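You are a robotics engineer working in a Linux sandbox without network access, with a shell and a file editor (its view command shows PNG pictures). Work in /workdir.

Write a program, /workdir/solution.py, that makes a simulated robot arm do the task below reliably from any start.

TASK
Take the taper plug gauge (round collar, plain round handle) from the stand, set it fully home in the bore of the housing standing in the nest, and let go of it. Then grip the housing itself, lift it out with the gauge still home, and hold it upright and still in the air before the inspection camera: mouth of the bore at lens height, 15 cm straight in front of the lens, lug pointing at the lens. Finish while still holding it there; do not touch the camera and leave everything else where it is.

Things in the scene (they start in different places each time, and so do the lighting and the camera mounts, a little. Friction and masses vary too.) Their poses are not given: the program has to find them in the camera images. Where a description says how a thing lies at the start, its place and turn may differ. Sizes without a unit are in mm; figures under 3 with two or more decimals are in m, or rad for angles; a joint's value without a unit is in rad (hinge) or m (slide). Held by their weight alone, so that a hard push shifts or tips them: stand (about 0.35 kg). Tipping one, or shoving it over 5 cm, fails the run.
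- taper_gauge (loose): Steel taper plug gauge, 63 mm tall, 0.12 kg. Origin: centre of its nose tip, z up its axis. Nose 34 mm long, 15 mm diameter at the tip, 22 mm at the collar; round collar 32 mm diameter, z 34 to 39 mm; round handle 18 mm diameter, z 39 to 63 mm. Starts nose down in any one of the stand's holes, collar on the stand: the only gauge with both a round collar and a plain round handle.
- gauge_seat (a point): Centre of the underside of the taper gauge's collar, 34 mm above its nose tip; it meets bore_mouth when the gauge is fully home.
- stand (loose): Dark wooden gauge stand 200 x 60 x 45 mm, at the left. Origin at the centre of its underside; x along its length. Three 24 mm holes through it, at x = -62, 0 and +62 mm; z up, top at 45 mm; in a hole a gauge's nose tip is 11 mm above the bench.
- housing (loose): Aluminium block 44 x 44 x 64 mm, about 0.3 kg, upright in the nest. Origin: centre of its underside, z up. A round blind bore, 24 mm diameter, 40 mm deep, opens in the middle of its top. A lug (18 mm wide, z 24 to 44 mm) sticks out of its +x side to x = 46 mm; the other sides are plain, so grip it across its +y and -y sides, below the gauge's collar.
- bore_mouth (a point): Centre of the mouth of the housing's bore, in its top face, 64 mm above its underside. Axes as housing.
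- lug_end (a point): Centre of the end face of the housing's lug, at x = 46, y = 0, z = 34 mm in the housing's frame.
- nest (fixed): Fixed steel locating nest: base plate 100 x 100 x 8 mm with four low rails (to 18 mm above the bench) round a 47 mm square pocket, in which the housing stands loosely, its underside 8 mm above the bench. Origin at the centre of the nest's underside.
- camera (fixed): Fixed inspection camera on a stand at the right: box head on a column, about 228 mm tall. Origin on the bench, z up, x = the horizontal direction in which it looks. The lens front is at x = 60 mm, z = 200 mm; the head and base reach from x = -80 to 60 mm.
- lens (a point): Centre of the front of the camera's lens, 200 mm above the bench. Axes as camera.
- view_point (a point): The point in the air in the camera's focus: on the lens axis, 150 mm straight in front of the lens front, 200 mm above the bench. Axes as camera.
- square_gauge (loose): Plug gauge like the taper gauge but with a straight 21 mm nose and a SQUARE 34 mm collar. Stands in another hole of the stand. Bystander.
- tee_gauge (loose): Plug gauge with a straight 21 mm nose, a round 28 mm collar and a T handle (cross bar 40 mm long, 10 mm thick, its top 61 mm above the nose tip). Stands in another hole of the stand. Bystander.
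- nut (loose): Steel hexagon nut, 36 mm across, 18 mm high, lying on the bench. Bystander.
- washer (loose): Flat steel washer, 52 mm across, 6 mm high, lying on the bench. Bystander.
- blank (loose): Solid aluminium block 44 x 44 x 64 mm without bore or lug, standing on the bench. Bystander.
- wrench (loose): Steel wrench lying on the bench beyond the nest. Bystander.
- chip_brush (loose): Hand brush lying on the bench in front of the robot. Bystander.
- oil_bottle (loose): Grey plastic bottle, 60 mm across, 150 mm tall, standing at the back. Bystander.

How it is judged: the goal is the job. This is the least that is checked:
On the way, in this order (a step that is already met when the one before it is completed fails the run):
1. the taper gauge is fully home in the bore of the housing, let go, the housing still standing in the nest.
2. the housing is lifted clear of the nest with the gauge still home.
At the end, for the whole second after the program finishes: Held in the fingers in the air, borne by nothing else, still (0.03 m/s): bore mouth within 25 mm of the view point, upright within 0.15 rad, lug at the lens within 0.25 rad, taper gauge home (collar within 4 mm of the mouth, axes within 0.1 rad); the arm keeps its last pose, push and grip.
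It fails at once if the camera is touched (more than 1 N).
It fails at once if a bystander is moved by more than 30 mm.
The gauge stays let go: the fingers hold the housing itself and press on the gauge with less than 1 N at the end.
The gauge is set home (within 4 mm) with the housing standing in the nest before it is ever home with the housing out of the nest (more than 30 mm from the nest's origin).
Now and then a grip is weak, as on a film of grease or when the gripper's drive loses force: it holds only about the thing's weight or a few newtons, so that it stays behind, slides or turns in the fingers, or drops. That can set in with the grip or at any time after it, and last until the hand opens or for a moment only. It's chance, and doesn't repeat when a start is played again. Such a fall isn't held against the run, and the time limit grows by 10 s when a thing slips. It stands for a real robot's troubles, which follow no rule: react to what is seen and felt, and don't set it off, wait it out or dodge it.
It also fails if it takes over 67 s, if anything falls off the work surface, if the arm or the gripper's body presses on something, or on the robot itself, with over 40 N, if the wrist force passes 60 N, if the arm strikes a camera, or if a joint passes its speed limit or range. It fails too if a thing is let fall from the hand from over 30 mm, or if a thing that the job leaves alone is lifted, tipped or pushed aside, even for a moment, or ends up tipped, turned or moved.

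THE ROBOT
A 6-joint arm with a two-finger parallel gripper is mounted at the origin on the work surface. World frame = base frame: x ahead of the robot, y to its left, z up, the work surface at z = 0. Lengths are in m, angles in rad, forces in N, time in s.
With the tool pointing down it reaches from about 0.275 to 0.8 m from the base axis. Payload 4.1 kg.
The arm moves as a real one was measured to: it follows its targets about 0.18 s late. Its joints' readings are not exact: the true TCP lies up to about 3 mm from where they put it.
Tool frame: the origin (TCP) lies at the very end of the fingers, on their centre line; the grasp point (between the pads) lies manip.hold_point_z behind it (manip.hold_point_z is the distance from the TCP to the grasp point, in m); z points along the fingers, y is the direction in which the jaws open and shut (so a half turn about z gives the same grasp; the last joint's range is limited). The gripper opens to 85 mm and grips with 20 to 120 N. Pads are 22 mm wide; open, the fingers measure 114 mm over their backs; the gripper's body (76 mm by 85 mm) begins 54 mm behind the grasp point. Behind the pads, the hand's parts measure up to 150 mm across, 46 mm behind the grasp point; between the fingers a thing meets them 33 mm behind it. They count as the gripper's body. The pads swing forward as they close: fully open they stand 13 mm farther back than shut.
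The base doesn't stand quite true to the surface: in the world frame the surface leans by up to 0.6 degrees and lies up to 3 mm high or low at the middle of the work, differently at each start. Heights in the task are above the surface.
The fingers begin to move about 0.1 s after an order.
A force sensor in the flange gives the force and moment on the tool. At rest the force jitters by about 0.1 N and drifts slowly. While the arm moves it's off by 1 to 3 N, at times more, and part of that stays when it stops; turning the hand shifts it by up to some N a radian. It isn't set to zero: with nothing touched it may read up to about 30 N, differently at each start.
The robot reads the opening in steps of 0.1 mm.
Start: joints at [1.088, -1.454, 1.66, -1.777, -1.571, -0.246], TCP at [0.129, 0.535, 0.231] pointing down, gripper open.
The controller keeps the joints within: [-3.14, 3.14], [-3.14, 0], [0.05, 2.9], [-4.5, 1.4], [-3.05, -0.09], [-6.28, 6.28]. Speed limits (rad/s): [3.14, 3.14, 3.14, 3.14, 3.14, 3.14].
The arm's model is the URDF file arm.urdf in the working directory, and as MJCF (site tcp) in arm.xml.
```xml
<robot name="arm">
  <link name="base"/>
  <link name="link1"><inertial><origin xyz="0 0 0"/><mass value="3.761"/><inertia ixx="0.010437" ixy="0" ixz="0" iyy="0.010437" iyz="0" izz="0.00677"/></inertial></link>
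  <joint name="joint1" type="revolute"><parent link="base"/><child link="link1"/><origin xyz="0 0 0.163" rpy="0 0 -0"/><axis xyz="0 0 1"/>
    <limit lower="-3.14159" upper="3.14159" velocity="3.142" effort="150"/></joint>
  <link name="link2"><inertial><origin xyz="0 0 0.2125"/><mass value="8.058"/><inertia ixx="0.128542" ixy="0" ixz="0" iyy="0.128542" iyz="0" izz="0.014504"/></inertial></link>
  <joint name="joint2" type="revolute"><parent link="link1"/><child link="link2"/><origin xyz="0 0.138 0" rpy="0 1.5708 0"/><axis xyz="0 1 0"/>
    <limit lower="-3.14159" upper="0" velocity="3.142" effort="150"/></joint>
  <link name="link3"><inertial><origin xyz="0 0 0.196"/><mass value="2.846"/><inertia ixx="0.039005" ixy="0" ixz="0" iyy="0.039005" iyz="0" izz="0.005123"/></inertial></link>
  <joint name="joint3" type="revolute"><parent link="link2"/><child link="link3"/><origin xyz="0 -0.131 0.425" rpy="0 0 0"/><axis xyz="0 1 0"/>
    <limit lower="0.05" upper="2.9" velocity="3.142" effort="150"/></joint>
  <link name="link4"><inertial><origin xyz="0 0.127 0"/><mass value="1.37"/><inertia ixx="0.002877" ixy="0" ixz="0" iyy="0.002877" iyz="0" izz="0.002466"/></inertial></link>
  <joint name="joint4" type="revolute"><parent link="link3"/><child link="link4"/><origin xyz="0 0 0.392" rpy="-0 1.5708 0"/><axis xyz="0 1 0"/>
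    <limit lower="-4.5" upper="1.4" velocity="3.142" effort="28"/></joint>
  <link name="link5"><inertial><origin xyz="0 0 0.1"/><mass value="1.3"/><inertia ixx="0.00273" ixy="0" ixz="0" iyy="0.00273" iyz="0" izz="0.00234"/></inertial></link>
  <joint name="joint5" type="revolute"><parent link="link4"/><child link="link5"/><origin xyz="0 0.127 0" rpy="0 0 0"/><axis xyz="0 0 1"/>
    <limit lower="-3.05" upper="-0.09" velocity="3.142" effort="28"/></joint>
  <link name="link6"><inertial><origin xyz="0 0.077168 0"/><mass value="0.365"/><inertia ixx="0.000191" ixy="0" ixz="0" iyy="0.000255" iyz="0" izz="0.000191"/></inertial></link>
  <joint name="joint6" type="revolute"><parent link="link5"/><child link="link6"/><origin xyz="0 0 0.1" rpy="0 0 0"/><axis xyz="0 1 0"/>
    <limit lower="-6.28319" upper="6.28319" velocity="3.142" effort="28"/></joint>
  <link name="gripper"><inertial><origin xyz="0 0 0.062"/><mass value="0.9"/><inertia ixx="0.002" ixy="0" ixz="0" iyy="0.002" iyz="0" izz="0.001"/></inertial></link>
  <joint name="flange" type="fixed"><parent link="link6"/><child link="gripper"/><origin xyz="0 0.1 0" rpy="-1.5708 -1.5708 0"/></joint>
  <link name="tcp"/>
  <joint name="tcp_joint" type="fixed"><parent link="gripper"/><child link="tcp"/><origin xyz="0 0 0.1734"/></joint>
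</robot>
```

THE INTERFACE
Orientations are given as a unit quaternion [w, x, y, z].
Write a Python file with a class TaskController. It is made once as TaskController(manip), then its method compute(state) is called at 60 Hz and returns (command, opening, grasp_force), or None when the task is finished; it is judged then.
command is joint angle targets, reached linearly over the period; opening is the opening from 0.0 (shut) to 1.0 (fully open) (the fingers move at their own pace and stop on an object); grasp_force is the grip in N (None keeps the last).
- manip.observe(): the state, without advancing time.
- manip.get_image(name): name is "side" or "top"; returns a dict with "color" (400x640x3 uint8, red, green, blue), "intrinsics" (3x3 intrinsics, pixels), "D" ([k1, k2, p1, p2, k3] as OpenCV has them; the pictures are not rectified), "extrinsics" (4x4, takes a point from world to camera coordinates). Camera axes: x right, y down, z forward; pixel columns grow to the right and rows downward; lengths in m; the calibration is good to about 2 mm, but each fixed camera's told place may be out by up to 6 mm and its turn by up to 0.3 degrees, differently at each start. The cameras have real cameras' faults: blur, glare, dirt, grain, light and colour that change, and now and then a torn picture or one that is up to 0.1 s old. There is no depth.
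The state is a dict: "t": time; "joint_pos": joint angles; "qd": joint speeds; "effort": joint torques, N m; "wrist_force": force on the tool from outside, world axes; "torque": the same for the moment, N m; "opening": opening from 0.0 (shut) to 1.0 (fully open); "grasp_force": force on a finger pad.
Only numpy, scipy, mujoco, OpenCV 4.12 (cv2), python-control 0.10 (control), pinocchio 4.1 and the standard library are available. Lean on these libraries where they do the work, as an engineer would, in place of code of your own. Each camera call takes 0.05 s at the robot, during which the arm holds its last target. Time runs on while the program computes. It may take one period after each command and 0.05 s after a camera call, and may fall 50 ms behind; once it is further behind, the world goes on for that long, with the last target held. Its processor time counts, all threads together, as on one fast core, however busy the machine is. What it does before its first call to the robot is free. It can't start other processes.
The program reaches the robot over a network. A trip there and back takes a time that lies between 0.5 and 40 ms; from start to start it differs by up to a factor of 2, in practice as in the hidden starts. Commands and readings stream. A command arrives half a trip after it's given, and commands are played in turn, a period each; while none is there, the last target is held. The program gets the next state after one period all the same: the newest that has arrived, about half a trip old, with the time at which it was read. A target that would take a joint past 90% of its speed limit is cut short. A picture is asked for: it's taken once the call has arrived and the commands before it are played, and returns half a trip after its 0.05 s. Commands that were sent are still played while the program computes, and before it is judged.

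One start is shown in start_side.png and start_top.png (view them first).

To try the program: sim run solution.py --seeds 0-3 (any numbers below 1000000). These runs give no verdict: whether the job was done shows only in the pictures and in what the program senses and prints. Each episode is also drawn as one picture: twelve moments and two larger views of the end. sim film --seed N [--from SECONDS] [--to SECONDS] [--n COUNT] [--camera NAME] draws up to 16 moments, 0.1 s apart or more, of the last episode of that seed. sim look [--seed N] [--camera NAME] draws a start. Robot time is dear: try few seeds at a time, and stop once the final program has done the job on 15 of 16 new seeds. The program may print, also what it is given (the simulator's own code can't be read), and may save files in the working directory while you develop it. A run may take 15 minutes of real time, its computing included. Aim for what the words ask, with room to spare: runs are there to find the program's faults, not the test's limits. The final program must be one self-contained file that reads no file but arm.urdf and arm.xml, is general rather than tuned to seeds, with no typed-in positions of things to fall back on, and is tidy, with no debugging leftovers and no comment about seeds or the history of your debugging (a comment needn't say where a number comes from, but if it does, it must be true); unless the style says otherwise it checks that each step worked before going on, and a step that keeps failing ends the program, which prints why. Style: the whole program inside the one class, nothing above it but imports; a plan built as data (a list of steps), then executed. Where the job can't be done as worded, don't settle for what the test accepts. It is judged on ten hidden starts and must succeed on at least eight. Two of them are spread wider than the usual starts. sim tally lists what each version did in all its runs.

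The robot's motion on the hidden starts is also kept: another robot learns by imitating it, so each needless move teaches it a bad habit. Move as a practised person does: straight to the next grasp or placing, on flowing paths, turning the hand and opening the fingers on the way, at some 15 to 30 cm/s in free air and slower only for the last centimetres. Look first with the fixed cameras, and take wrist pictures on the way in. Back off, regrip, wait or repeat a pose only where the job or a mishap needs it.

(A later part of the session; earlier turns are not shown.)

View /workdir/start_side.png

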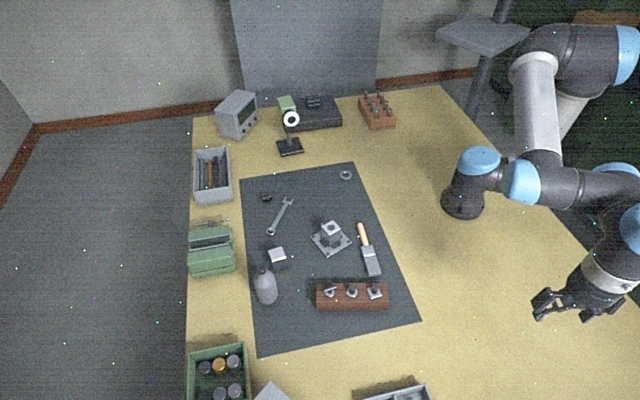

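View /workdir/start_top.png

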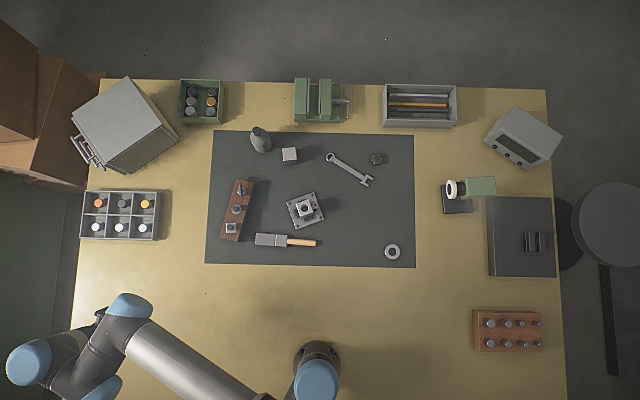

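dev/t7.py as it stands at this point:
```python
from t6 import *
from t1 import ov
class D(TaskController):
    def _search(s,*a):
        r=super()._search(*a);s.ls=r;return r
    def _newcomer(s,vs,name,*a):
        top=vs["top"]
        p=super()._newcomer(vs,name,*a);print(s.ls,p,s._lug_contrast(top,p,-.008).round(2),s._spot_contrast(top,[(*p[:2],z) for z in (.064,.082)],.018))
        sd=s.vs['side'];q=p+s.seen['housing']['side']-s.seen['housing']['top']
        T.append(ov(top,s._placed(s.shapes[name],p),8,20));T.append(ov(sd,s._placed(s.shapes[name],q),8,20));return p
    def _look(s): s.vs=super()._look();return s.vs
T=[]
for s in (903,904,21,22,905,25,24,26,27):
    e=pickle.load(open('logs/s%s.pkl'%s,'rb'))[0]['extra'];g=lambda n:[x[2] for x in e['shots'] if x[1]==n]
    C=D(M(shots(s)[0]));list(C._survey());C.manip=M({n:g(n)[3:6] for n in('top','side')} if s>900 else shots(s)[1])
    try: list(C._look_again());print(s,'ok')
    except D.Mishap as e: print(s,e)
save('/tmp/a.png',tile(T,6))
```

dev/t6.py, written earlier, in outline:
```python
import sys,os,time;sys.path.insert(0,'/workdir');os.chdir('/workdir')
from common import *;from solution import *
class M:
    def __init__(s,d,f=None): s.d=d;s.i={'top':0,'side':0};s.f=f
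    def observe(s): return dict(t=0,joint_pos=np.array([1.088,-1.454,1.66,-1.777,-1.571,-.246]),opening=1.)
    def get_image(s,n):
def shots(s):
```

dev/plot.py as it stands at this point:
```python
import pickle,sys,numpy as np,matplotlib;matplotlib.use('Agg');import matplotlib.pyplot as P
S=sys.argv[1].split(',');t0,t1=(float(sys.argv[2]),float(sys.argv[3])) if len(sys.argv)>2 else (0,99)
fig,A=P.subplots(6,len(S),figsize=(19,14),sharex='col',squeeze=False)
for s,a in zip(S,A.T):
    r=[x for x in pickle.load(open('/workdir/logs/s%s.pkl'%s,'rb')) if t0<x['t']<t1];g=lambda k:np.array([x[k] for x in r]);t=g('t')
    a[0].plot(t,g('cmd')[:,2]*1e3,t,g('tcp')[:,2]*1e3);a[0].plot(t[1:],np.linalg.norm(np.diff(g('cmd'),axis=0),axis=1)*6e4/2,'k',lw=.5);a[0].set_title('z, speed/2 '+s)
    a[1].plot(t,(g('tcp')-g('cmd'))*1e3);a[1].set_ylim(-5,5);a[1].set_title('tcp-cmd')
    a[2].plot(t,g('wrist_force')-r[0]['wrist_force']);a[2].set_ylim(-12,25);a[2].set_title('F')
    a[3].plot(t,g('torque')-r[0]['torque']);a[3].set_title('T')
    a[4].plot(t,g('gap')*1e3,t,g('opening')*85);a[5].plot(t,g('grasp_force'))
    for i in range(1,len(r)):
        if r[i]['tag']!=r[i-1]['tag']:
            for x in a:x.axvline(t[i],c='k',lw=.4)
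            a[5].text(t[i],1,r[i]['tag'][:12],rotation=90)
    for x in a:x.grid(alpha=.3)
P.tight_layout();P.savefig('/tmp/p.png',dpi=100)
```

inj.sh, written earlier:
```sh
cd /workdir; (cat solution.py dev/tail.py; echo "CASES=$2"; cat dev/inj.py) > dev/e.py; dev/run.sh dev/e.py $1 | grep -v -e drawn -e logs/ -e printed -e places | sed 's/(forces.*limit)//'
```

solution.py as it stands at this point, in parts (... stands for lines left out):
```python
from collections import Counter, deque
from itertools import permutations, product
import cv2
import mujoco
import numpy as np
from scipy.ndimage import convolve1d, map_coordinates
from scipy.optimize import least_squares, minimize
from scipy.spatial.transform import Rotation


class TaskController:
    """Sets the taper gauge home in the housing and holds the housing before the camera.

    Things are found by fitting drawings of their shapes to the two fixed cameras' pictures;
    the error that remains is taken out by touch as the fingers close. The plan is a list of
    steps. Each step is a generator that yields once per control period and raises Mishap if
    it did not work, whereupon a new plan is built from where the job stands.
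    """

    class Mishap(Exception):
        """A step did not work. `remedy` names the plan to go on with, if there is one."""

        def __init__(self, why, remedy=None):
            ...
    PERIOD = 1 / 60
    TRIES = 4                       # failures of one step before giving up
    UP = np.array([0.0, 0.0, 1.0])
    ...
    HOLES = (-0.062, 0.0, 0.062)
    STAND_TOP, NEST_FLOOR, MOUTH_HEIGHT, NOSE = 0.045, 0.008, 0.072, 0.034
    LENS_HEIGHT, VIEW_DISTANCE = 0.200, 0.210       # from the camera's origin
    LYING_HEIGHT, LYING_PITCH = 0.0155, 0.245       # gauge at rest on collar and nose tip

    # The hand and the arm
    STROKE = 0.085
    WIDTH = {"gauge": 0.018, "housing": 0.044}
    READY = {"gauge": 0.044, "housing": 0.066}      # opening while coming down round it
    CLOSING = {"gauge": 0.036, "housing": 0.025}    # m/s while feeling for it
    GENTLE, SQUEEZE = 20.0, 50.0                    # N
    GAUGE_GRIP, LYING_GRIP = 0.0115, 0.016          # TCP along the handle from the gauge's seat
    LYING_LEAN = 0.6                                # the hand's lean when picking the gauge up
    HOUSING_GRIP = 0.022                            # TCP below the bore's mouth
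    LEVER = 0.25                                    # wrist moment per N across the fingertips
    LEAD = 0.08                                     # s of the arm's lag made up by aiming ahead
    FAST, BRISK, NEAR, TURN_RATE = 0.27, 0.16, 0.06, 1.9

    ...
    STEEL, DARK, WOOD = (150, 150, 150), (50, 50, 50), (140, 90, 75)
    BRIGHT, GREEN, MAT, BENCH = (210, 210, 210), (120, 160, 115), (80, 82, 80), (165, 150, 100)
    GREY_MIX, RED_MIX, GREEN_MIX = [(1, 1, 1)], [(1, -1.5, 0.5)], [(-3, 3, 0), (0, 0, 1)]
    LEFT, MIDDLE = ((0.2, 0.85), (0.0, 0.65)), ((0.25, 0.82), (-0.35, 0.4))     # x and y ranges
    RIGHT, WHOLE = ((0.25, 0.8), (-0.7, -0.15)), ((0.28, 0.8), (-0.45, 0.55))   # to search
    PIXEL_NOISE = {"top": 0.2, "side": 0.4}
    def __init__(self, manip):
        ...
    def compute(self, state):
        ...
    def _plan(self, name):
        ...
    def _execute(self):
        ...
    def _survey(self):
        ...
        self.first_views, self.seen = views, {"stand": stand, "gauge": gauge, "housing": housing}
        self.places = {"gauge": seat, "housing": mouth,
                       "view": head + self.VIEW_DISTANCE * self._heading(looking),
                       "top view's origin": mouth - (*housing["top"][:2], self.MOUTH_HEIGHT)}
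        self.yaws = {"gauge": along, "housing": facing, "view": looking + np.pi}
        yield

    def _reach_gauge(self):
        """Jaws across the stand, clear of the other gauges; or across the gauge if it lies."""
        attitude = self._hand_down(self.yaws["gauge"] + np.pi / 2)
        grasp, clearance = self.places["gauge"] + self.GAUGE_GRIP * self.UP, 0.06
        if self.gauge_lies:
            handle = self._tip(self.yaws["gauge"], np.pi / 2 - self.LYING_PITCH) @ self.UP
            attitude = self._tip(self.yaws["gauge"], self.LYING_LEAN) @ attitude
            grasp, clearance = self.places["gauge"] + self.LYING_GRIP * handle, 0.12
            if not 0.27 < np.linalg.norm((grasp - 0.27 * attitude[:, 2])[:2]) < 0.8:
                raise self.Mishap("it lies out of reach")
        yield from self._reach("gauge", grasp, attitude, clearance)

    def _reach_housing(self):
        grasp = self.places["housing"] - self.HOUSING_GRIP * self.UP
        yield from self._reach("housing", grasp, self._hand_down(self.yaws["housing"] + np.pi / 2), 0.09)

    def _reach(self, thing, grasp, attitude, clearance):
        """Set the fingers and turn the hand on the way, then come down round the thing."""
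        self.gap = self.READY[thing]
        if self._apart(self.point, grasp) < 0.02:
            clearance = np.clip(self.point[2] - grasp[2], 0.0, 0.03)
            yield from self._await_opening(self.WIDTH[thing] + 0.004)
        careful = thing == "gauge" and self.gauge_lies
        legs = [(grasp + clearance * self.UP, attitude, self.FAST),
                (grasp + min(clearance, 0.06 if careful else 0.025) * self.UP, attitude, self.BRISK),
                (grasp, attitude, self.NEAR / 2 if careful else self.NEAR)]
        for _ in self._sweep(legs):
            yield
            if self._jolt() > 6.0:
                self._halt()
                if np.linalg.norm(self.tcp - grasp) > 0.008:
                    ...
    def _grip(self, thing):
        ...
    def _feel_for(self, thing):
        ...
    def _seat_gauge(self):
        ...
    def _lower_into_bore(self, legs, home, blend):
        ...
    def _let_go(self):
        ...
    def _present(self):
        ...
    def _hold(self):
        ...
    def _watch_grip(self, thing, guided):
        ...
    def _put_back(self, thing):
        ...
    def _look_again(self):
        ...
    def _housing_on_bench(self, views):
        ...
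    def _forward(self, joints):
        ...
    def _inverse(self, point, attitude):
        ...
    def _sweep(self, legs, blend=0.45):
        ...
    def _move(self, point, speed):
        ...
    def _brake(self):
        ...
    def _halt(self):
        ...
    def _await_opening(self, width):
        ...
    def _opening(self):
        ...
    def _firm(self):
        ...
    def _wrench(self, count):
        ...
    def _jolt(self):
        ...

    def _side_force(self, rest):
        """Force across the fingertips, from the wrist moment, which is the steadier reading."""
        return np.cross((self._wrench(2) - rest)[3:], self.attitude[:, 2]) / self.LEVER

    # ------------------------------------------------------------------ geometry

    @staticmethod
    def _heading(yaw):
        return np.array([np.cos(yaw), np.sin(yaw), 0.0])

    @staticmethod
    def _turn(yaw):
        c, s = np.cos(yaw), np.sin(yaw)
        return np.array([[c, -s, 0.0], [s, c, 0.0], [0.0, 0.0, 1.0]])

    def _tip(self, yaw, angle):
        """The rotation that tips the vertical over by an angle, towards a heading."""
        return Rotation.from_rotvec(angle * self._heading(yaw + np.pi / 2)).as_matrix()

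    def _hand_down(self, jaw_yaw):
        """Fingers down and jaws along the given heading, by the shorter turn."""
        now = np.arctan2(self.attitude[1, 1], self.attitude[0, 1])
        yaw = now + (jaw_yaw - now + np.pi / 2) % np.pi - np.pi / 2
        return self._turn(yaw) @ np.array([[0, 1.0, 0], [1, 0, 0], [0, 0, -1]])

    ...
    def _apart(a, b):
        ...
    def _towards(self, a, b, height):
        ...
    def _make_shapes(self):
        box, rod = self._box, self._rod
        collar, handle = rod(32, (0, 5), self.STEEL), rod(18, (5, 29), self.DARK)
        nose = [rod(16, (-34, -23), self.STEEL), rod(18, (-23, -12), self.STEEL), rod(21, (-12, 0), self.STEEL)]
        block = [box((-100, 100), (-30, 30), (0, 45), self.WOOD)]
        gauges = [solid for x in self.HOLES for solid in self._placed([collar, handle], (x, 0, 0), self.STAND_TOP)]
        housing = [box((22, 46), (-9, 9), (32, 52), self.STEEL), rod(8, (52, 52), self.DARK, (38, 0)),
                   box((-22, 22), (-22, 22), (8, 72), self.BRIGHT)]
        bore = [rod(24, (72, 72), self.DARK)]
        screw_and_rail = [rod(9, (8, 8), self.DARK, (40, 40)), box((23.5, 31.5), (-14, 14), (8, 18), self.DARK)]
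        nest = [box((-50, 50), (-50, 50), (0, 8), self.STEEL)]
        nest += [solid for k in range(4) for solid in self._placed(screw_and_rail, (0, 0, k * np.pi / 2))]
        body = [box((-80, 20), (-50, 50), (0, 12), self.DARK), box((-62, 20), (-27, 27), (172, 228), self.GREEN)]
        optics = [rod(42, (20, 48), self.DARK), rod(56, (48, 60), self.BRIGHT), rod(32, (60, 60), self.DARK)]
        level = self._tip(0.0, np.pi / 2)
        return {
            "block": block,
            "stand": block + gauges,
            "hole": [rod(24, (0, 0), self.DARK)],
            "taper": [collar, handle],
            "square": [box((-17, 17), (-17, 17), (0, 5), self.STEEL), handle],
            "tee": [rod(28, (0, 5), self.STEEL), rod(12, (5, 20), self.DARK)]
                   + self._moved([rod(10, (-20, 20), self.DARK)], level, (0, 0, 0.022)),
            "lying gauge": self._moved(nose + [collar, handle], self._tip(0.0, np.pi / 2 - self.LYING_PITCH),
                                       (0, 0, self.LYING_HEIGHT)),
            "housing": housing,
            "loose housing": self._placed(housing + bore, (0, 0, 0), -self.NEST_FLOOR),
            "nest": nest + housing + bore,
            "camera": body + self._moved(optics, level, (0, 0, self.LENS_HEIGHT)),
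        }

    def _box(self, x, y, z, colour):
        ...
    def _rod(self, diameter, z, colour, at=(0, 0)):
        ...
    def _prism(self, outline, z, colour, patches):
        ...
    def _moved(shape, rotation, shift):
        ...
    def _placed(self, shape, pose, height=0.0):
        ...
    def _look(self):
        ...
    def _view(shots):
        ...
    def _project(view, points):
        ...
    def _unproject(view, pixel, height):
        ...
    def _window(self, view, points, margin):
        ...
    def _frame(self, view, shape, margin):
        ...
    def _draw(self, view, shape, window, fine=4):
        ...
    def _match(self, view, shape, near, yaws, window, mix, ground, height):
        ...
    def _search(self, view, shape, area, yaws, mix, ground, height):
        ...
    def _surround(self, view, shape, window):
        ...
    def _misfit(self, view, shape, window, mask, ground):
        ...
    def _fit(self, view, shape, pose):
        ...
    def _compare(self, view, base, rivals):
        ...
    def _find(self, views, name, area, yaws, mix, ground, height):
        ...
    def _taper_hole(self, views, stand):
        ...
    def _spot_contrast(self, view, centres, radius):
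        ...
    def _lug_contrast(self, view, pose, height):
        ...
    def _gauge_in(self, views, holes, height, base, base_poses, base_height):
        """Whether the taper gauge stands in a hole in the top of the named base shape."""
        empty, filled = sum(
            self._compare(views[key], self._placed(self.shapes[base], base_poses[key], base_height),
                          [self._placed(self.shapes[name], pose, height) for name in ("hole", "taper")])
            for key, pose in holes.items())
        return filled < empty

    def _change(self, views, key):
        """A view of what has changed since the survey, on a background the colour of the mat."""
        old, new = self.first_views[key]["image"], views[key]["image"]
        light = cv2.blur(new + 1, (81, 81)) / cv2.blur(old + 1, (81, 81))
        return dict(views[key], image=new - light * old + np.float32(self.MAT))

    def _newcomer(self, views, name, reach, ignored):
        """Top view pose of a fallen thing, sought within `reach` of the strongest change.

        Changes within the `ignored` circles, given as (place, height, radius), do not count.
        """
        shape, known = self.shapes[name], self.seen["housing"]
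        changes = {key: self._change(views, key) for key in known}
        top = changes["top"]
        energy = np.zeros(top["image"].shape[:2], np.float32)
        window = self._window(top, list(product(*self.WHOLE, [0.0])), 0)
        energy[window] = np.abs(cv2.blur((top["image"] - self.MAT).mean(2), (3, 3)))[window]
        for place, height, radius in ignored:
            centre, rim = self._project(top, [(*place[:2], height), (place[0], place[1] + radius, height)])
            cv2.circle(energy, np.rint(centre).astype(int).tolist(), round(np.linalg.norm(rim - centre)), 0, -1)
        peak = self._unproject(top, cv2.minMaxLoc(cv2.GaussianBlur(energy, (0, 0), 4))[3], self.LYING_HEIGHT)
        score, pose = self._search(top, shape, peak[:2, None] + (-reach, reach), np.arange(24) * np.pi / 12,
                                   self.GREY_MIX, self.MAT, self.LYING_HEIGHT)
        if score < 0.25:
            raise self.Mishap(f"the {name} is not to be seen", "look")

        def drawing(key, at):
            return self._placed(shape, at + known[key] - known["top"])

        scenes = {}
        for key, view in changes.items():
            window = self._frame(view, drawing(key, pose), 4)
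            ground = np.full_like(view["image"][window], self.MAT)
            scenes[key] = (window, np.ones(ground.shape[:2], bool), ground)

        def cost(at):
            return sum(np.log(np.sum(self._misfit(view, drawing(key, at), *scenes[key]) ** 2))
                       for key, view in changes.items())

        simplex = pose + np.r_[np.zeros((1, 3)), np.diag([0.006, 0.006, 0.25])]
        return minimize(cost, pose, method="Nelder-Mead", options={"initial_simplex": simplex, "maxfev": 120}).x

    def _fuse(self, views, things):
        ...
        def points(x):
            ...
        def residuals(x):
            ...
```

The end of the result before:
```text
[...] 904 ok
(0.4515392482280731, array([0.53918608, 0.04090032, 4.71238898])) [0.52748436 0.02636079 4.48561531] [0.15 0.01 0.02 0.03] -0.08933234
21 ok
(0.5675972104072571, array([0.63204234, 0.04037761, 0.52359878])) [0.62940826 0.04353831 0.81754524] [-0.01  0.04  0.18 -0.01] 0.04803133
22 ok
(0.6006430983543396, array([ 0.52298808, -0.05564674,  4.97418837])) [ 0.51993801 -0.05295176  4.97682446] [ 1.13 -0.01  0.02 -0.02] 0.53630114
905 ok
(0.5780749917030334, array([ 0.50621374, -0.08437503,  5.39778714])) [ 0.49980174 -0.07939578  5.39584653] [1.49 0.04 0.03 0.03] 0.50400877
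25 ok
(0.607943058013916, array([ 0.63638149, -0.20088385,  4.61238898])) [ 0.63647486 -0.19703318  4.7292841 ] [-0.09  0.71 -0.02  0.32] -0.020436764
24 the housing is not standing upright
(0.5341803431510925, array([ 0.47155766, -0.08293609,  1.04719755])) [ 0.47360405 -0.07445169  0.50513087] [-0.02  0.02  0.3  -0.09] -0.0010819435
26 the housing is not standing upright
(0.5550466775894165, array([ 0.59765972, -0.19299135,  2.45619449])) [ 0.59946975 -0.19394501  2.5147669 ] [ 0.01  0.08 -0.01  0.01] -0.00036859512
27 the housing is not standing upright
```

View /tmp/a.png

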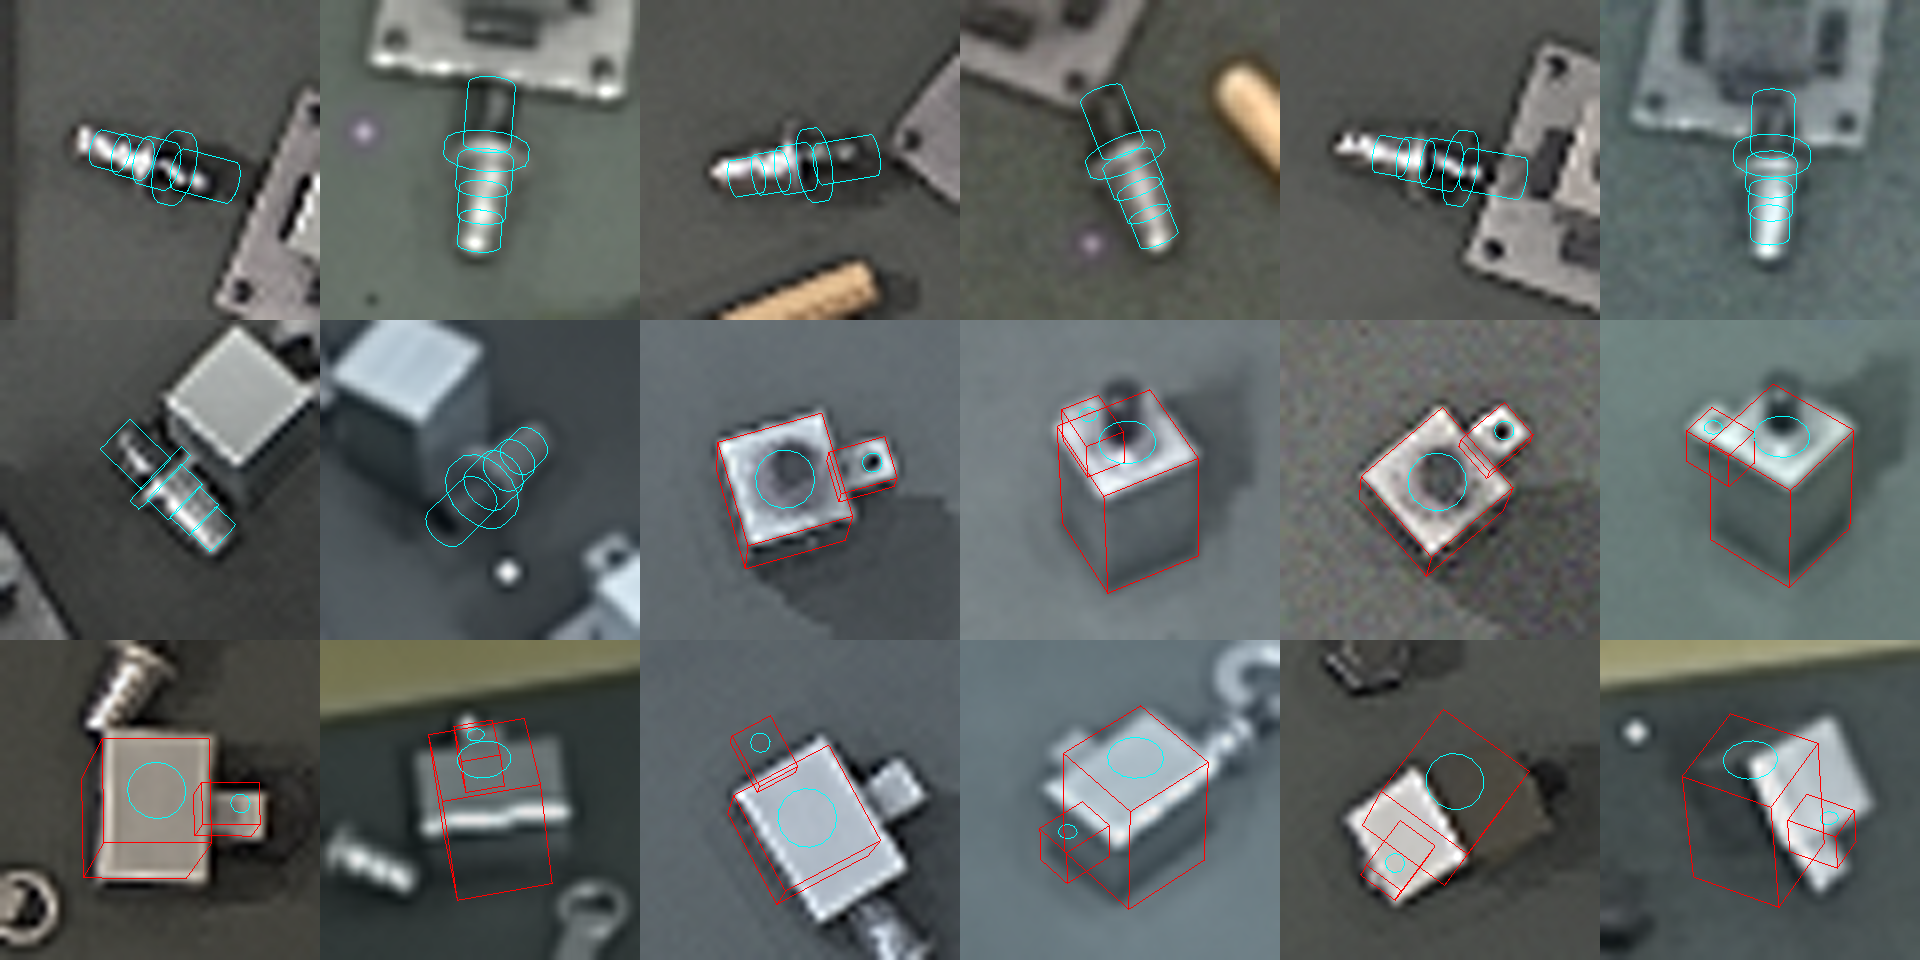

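```bash
cd /workdir; python - <<'E'
s=open('solution.py').read()
s=s.replace('nose = [rod(16, (-34, -23), self.STEEL), rod(18, (-23, -12), self.STEEL), rod(21, (-12, 0), self.STEEL)]','nose = [rod(16, (-34, 0), self.STEEL)]')
a=s.index('    def _change(');b=s.index('    def _newcomer')
s=s[:a]+'''    def _as_before(self, views, key):
        """The survey's picture in the present light."""
        old, new = self.first_views[key]["image"], views[key]["image"]
        return old * cv2.blur(new + 1, (81, 81)) / cv2.blur(old + 1, (81, 81))

'''+s[b:]
s=s.replace('''        changes = {key: self._change(views, key) for key in known}
        top = changes["top"]
        energy = np.zeros(top["image"].shape[:2], np.float32)
''','''        before = {key: self._as_before(views, key) for key in known}
        change = views["top"]["image"] - before["top"]
        top = dict(views["top"], image=change + np.float32(self.MAT))
        energy = np.zeros(change.shape[:2], np.float32)
''').replace('(top["image"] - self.MAT).mean(2)','change.mean(2)')
s=s.replace('''        for key, view in changes.items():
            window = self._frame(view, drawing(key, pose), 4)
            ground = np.full_like(view["image"][window], self.MAT)
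            scenes[key] = (window, np.ones(ground.shape[:2], bool), ground)
''','''        for key, ground in before.items():
            window = self._frame(views[key], drawing(key, pose), 4)
            scenes[key] = (window, np.ones(ground[window].shape[:2], bool), ground[window])
''').replace('''self._misfit(view, drawing(key, at), *scenes[key]) ** 2))
                       for key, view in changes.items())''','''self._misfit(views[key], drawing(key, at), *scene) ** 2))
                       for key, scene in scenes.items())''')
open('solution.py','w').write(s)
E
cd dev; python t7.py | grep -v array
```

View /tmp/a.png

```text
903 ok
904 ok
21 ok
22 ok
905 ok
25 ok
24 the housing is not standing upright
26 the housing is not standing upright
27 the housing is not standing upright
```

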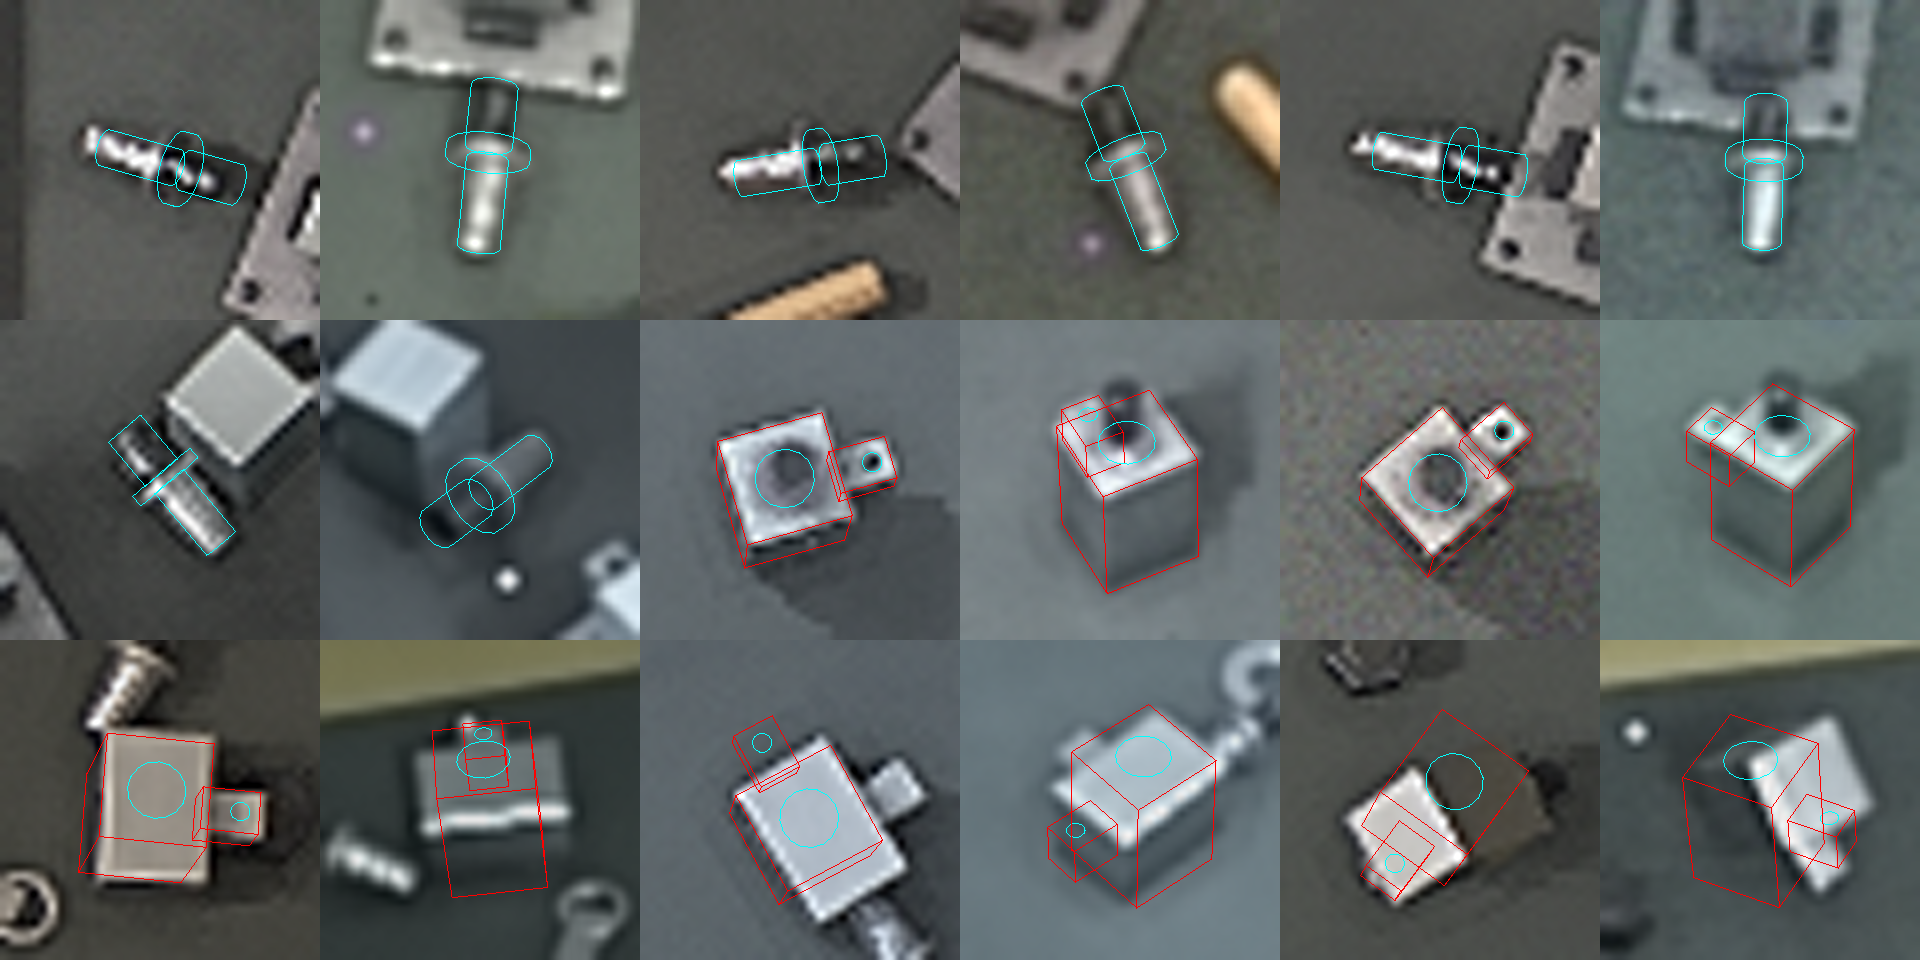

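```bash
cd /workdir/dev; cat > t8.py <<'E'
from t6 import *
import solution
om=solution.minimize
def mm(*a,**k):
    r=om(*a,**k);print('   %.3f'%r.fun,r.x.round(3),end='');return r
solution.minimize=mm
for s in (903,904,21,22):
    e=pickle.load(open('logs/s%s.pkl'%s,'rb'))[0]['extra'];g=lambda n:[x[2] for x in e['shots'] if x[1]==n]
    C=TaskController(M(shots(s)[0]));list(C._survey())
    for pitch,h in((.245,.0155),(0,.016),(-.28,.0168)):
        C.LYING_PITCH,C.LYING_HEIGHT=pitch,h;C.shapes=C._make_shapes()
        C.manip=M({n:g(n)[3:6] for n in('top','side')} if s>900 else shots(s)[1]);list(C._look_again())
    print(s)
E
python t8.py; python plot.py 904 14 22
```

View /tmp/p.png

```text
   27.113 [0.523 0.161 4.426]   27.227 [0.524 0.163 4.446]   27.218 [0.524 0.164 4.456]903
   26.680 [0.543 0.112 4.837]   26.653 [0.545 0.113 4.857]   26.857 [0.544 0.113 4.781]904
   27.354 [0.529 0.033 4.484]   27.513 [0.529 0.035 4.47 ]   27.646 [0.529 0.035 4.493]21
   27.359 [0.63  0.042 0.706]   27.449 [0.63  0.045 0.753]   27.120 [0.606 0.026 3.728]22
```

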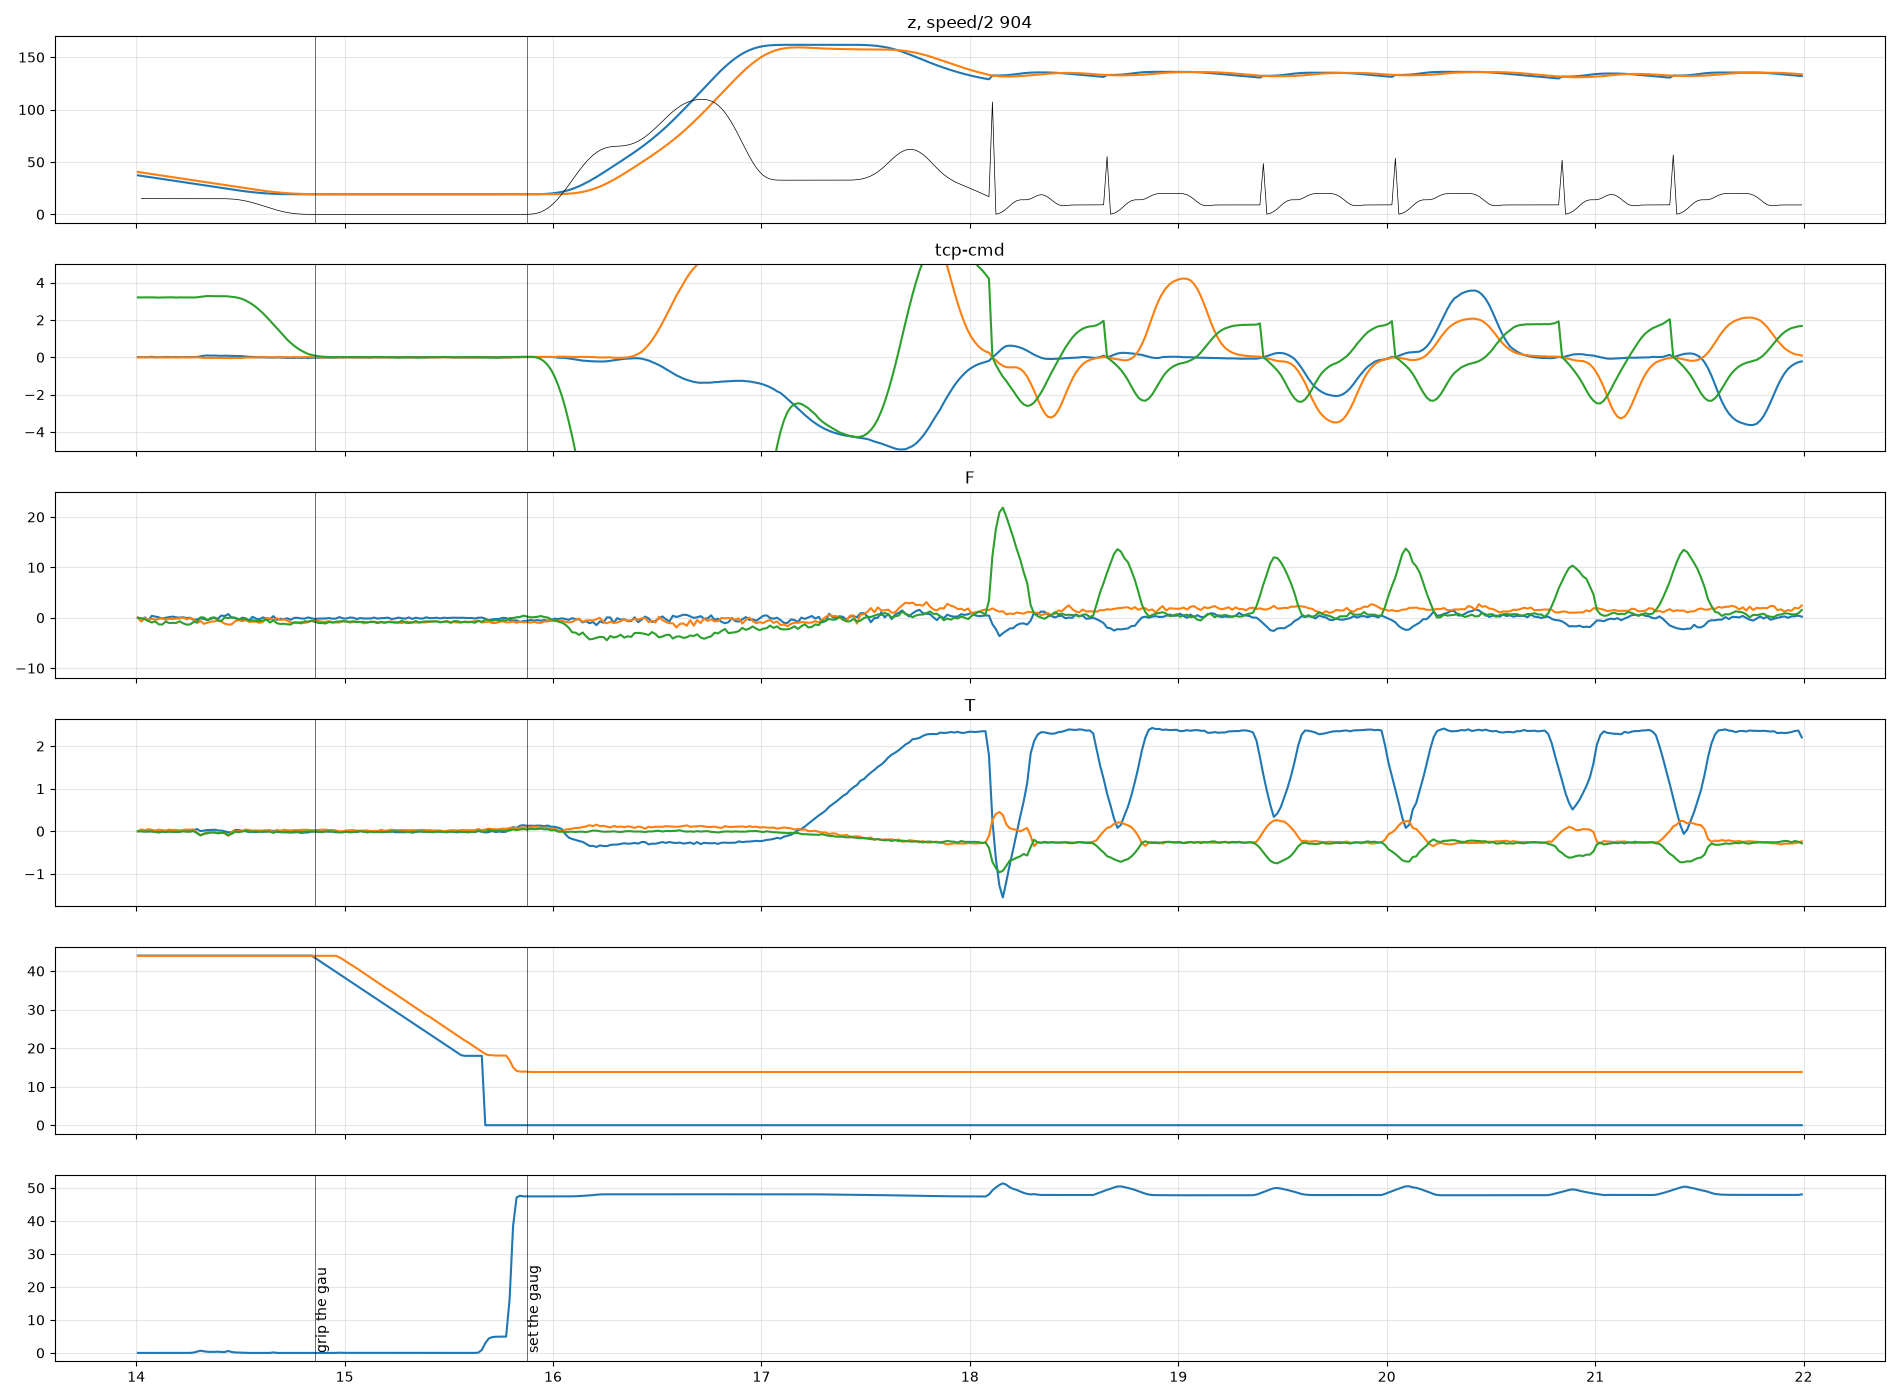

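```bash
cd /workdir; python - <<'E'
s=open('solution.py').read()
s=s.replace("0.0115, 0.016 ","0.0115, 0.013 ")
a=s.index('    def _reach_gauge');b=s.index('    def _reach_housing')
s=s[:a]+'''    def _reach_gauge(self):
        """Jaws across the stand, turned as far towards the housing's grip as there is room for.

        The hand then carries the gauge without turning, so that what the cameras get wrong
        about both stand and nest cancels out.
        """
        if self.gauge_lies:
            return self._reach_lying_gauge()
        at_back = self.seen["gauge"]["top"][0] > self.seen["stand"]["top"][0] + 0.02
        room = 0.2 if at_back else 0.75     # the tall bottle stands at the back
        swing = np.clip(self._shorter(self.yaws["housing"] - self.yaws["gauge"]), -room, room)
        return self._reach("gauge", self.places["gauge"] + self.GAUGE_GRIP * self.UP,
                           self._hand_down(self.yaws["gauge"] + np.pi / 2 + swing), 0.06)

    def _reach_lying_gauge(self):
        """Lean the hand over the handle, so that it leans as far the other way at the bore."""
        yaw = self.yaws["gauge"]
        handle = self._tip(yaw, np.pi / 2 - self.LYING_PITCH) @ self.UP
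        grasp = self.places["gauge"] + self.LYING_GRIP * handle
        attitude = self._tip(yaw, self.LYING_LEAN) @ self._hand_down(yaw + np.pi / 2)
        wrist = grasp - 0.27 * attitude[:, 2]
        if not 0.27 < np.hypot(*wrist[:2]) < 0.8:
            raise self.Mishap("it lies out of reach")
        return self._reach("gauge", grasp, attitude, 0.12)

'''+s[b:]
s=s.replace('''        yield from self._reach("housing",''','''        return self._reach("housing",''')
s=s.replace('''        yaw = now + (jaw_yaw - now + np.pi / 2) % np.pi - np.pi / 2
        return self._turn(yaw) @''','''        return self._turn(now + self._shorter(jaw_yaw - now)) @''')
s=s.replace('''    def _hand_down(''','''    @staticmethod
    def _shorter(turn):
        """The least turn of the jaws that gives the same grip."""
        return (turn + np.pi / 2) % np.pi - np.pi / 2

    def _hand_down(''')
s=s.replace("Each step is a generator that","Each step runs as a generator that").replace('''steps. Each step runs as a generator that yields once per control period and raises Mishap if
    it did not work, whereupon''','''steps. Each step runs as a generator that yields once per control period and raises Mishap
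    if it did not work, whereupon''')
open('solution.py','w').write(s)
E
bash dev/inj.sh 4 "[(.5648,.0119,'drop','set',1.2)]"; bash dev/inj.sh 30-32 "[(.5,.0,'drop','set',1.05)]"; sim tally | tail -3
```

```text
seed 4: ran (31.68 s, 0.28 s of it while the program computed)
  peaks : {'wrist_N': 11.52, 'joint_speed': 0.63}
    inject ('drop', 'set', 1.2)
      4.4 grip the gauge [510.8 357.1  57.2] open 15.8
    6.0 s, trying to set the gauge home: the gauge slipped out
      6.1 set the gauge home [547.4 131.1 157.3] open 8.4
      16.4 grip the gauge [530.3 103.7  18.6] open 15.7
      24.9 set the gauge home [570.6  10.3  86.7] open 15.7
      27.8 grip the housing [566.3  13.4  50.1] open 42.8
    Done: the housing is held before the camera with the gauge home.
1 run
seed 30: ran (32.82 s, 0.36 s of it while the program computed)
  peaks : {'wrist_N': 10.35, 'joint_speed': 0.58}
    inject ('drop', 'set', 1.05)
      4.4 grip the gauge [560.2 386.4  54.9] open 15.6
    5.9 s, trying to set the gauge home: the gauge slipped out
      6.0 set the gauge home [536.5 196.9 157.2] open 8.4
      15.2 grip the gauge [547.5 181.4  18.3] open 15.8
      26.0 set the gauge home [533.7 108.   88.6] open 15.8
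      28.9 grip the housing [526.6 109.3  49.8] open 42.7
    Done: the housing is held before the camera with the gauge home.
seed 31: stopped at 49.74 s: the arm or the gripper's body pressed on something with over 40 N (gripper body on housing_c12) (49.74 s, 0.62 s of it while the program computed)
  peaks : {'wrist_N': 44.54, 'joint_speed': 0.29}
    inject ('drop', 'set', 1.05)
      4.4 grip the gauge [589.8 367.   58.1] open 15.8
    5.9 s, trying to set the gauge home: the gauge slipped out
      6.0 set the gauge home [511.7 191.5 158.4] open 8.4
      15.5 grip the gauge [555.3 192.4  19.9] open 15.3
    16.0 s, trying to set the gauge home: the gauge slipped out
      16.2 set the gauge home [554.8 191.8  69.5] open 3.7
    24.5 s, trying to reach for the gauge: the hand met something on the way
    32.9 s, trying to reach for the gauge: the hand met something on the way
    41.2 s, trying to reach for the gauge: the hand met something on the way
    49.6 s, trying to reach for the gauge: the hand met something on the way
    Giving up: could not reach for the gauge, because the hand met something on the way.
seed 32: ran (28.22 s, 0.3 s of it while the program computed)
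  peaks : {'wrist_N': 11.01, 'joint_speed': 0.58}
    inject ('drop', 'set', 1.05)
      4.4 grip the gauge [508.  288.2  58.2] open 15.7
    5.9 s, trying to set the gauge home: the gauge slipped out
      6.1 set the gauge home [509.4  94.9 157.9] open 8.4
      15.9 grip the gauge [507.7  60.8  19.1] open 15.5
      21.8 set the gauge home [ 511.1 -148.3   87. ] open 15.5
      24.6 grip the housing [ 512.4 -142.2   50.6] open 42.7
    Done: the housing is held before the camera with the gauge home.
3 run
version 10, dev/e.py: 1 runs, on seeds 4; peak wrist force 12 N, highest fall 66 mm, largest shift of a thing to be left alone 0 mm
version 11, dev/e.py: 3 runs, on seeds 30-32; peak wrist force 44 N, highest fall 94 mm, largest shift of a thing to be left alone 0 mm
The program as it stands hasn't run.
```

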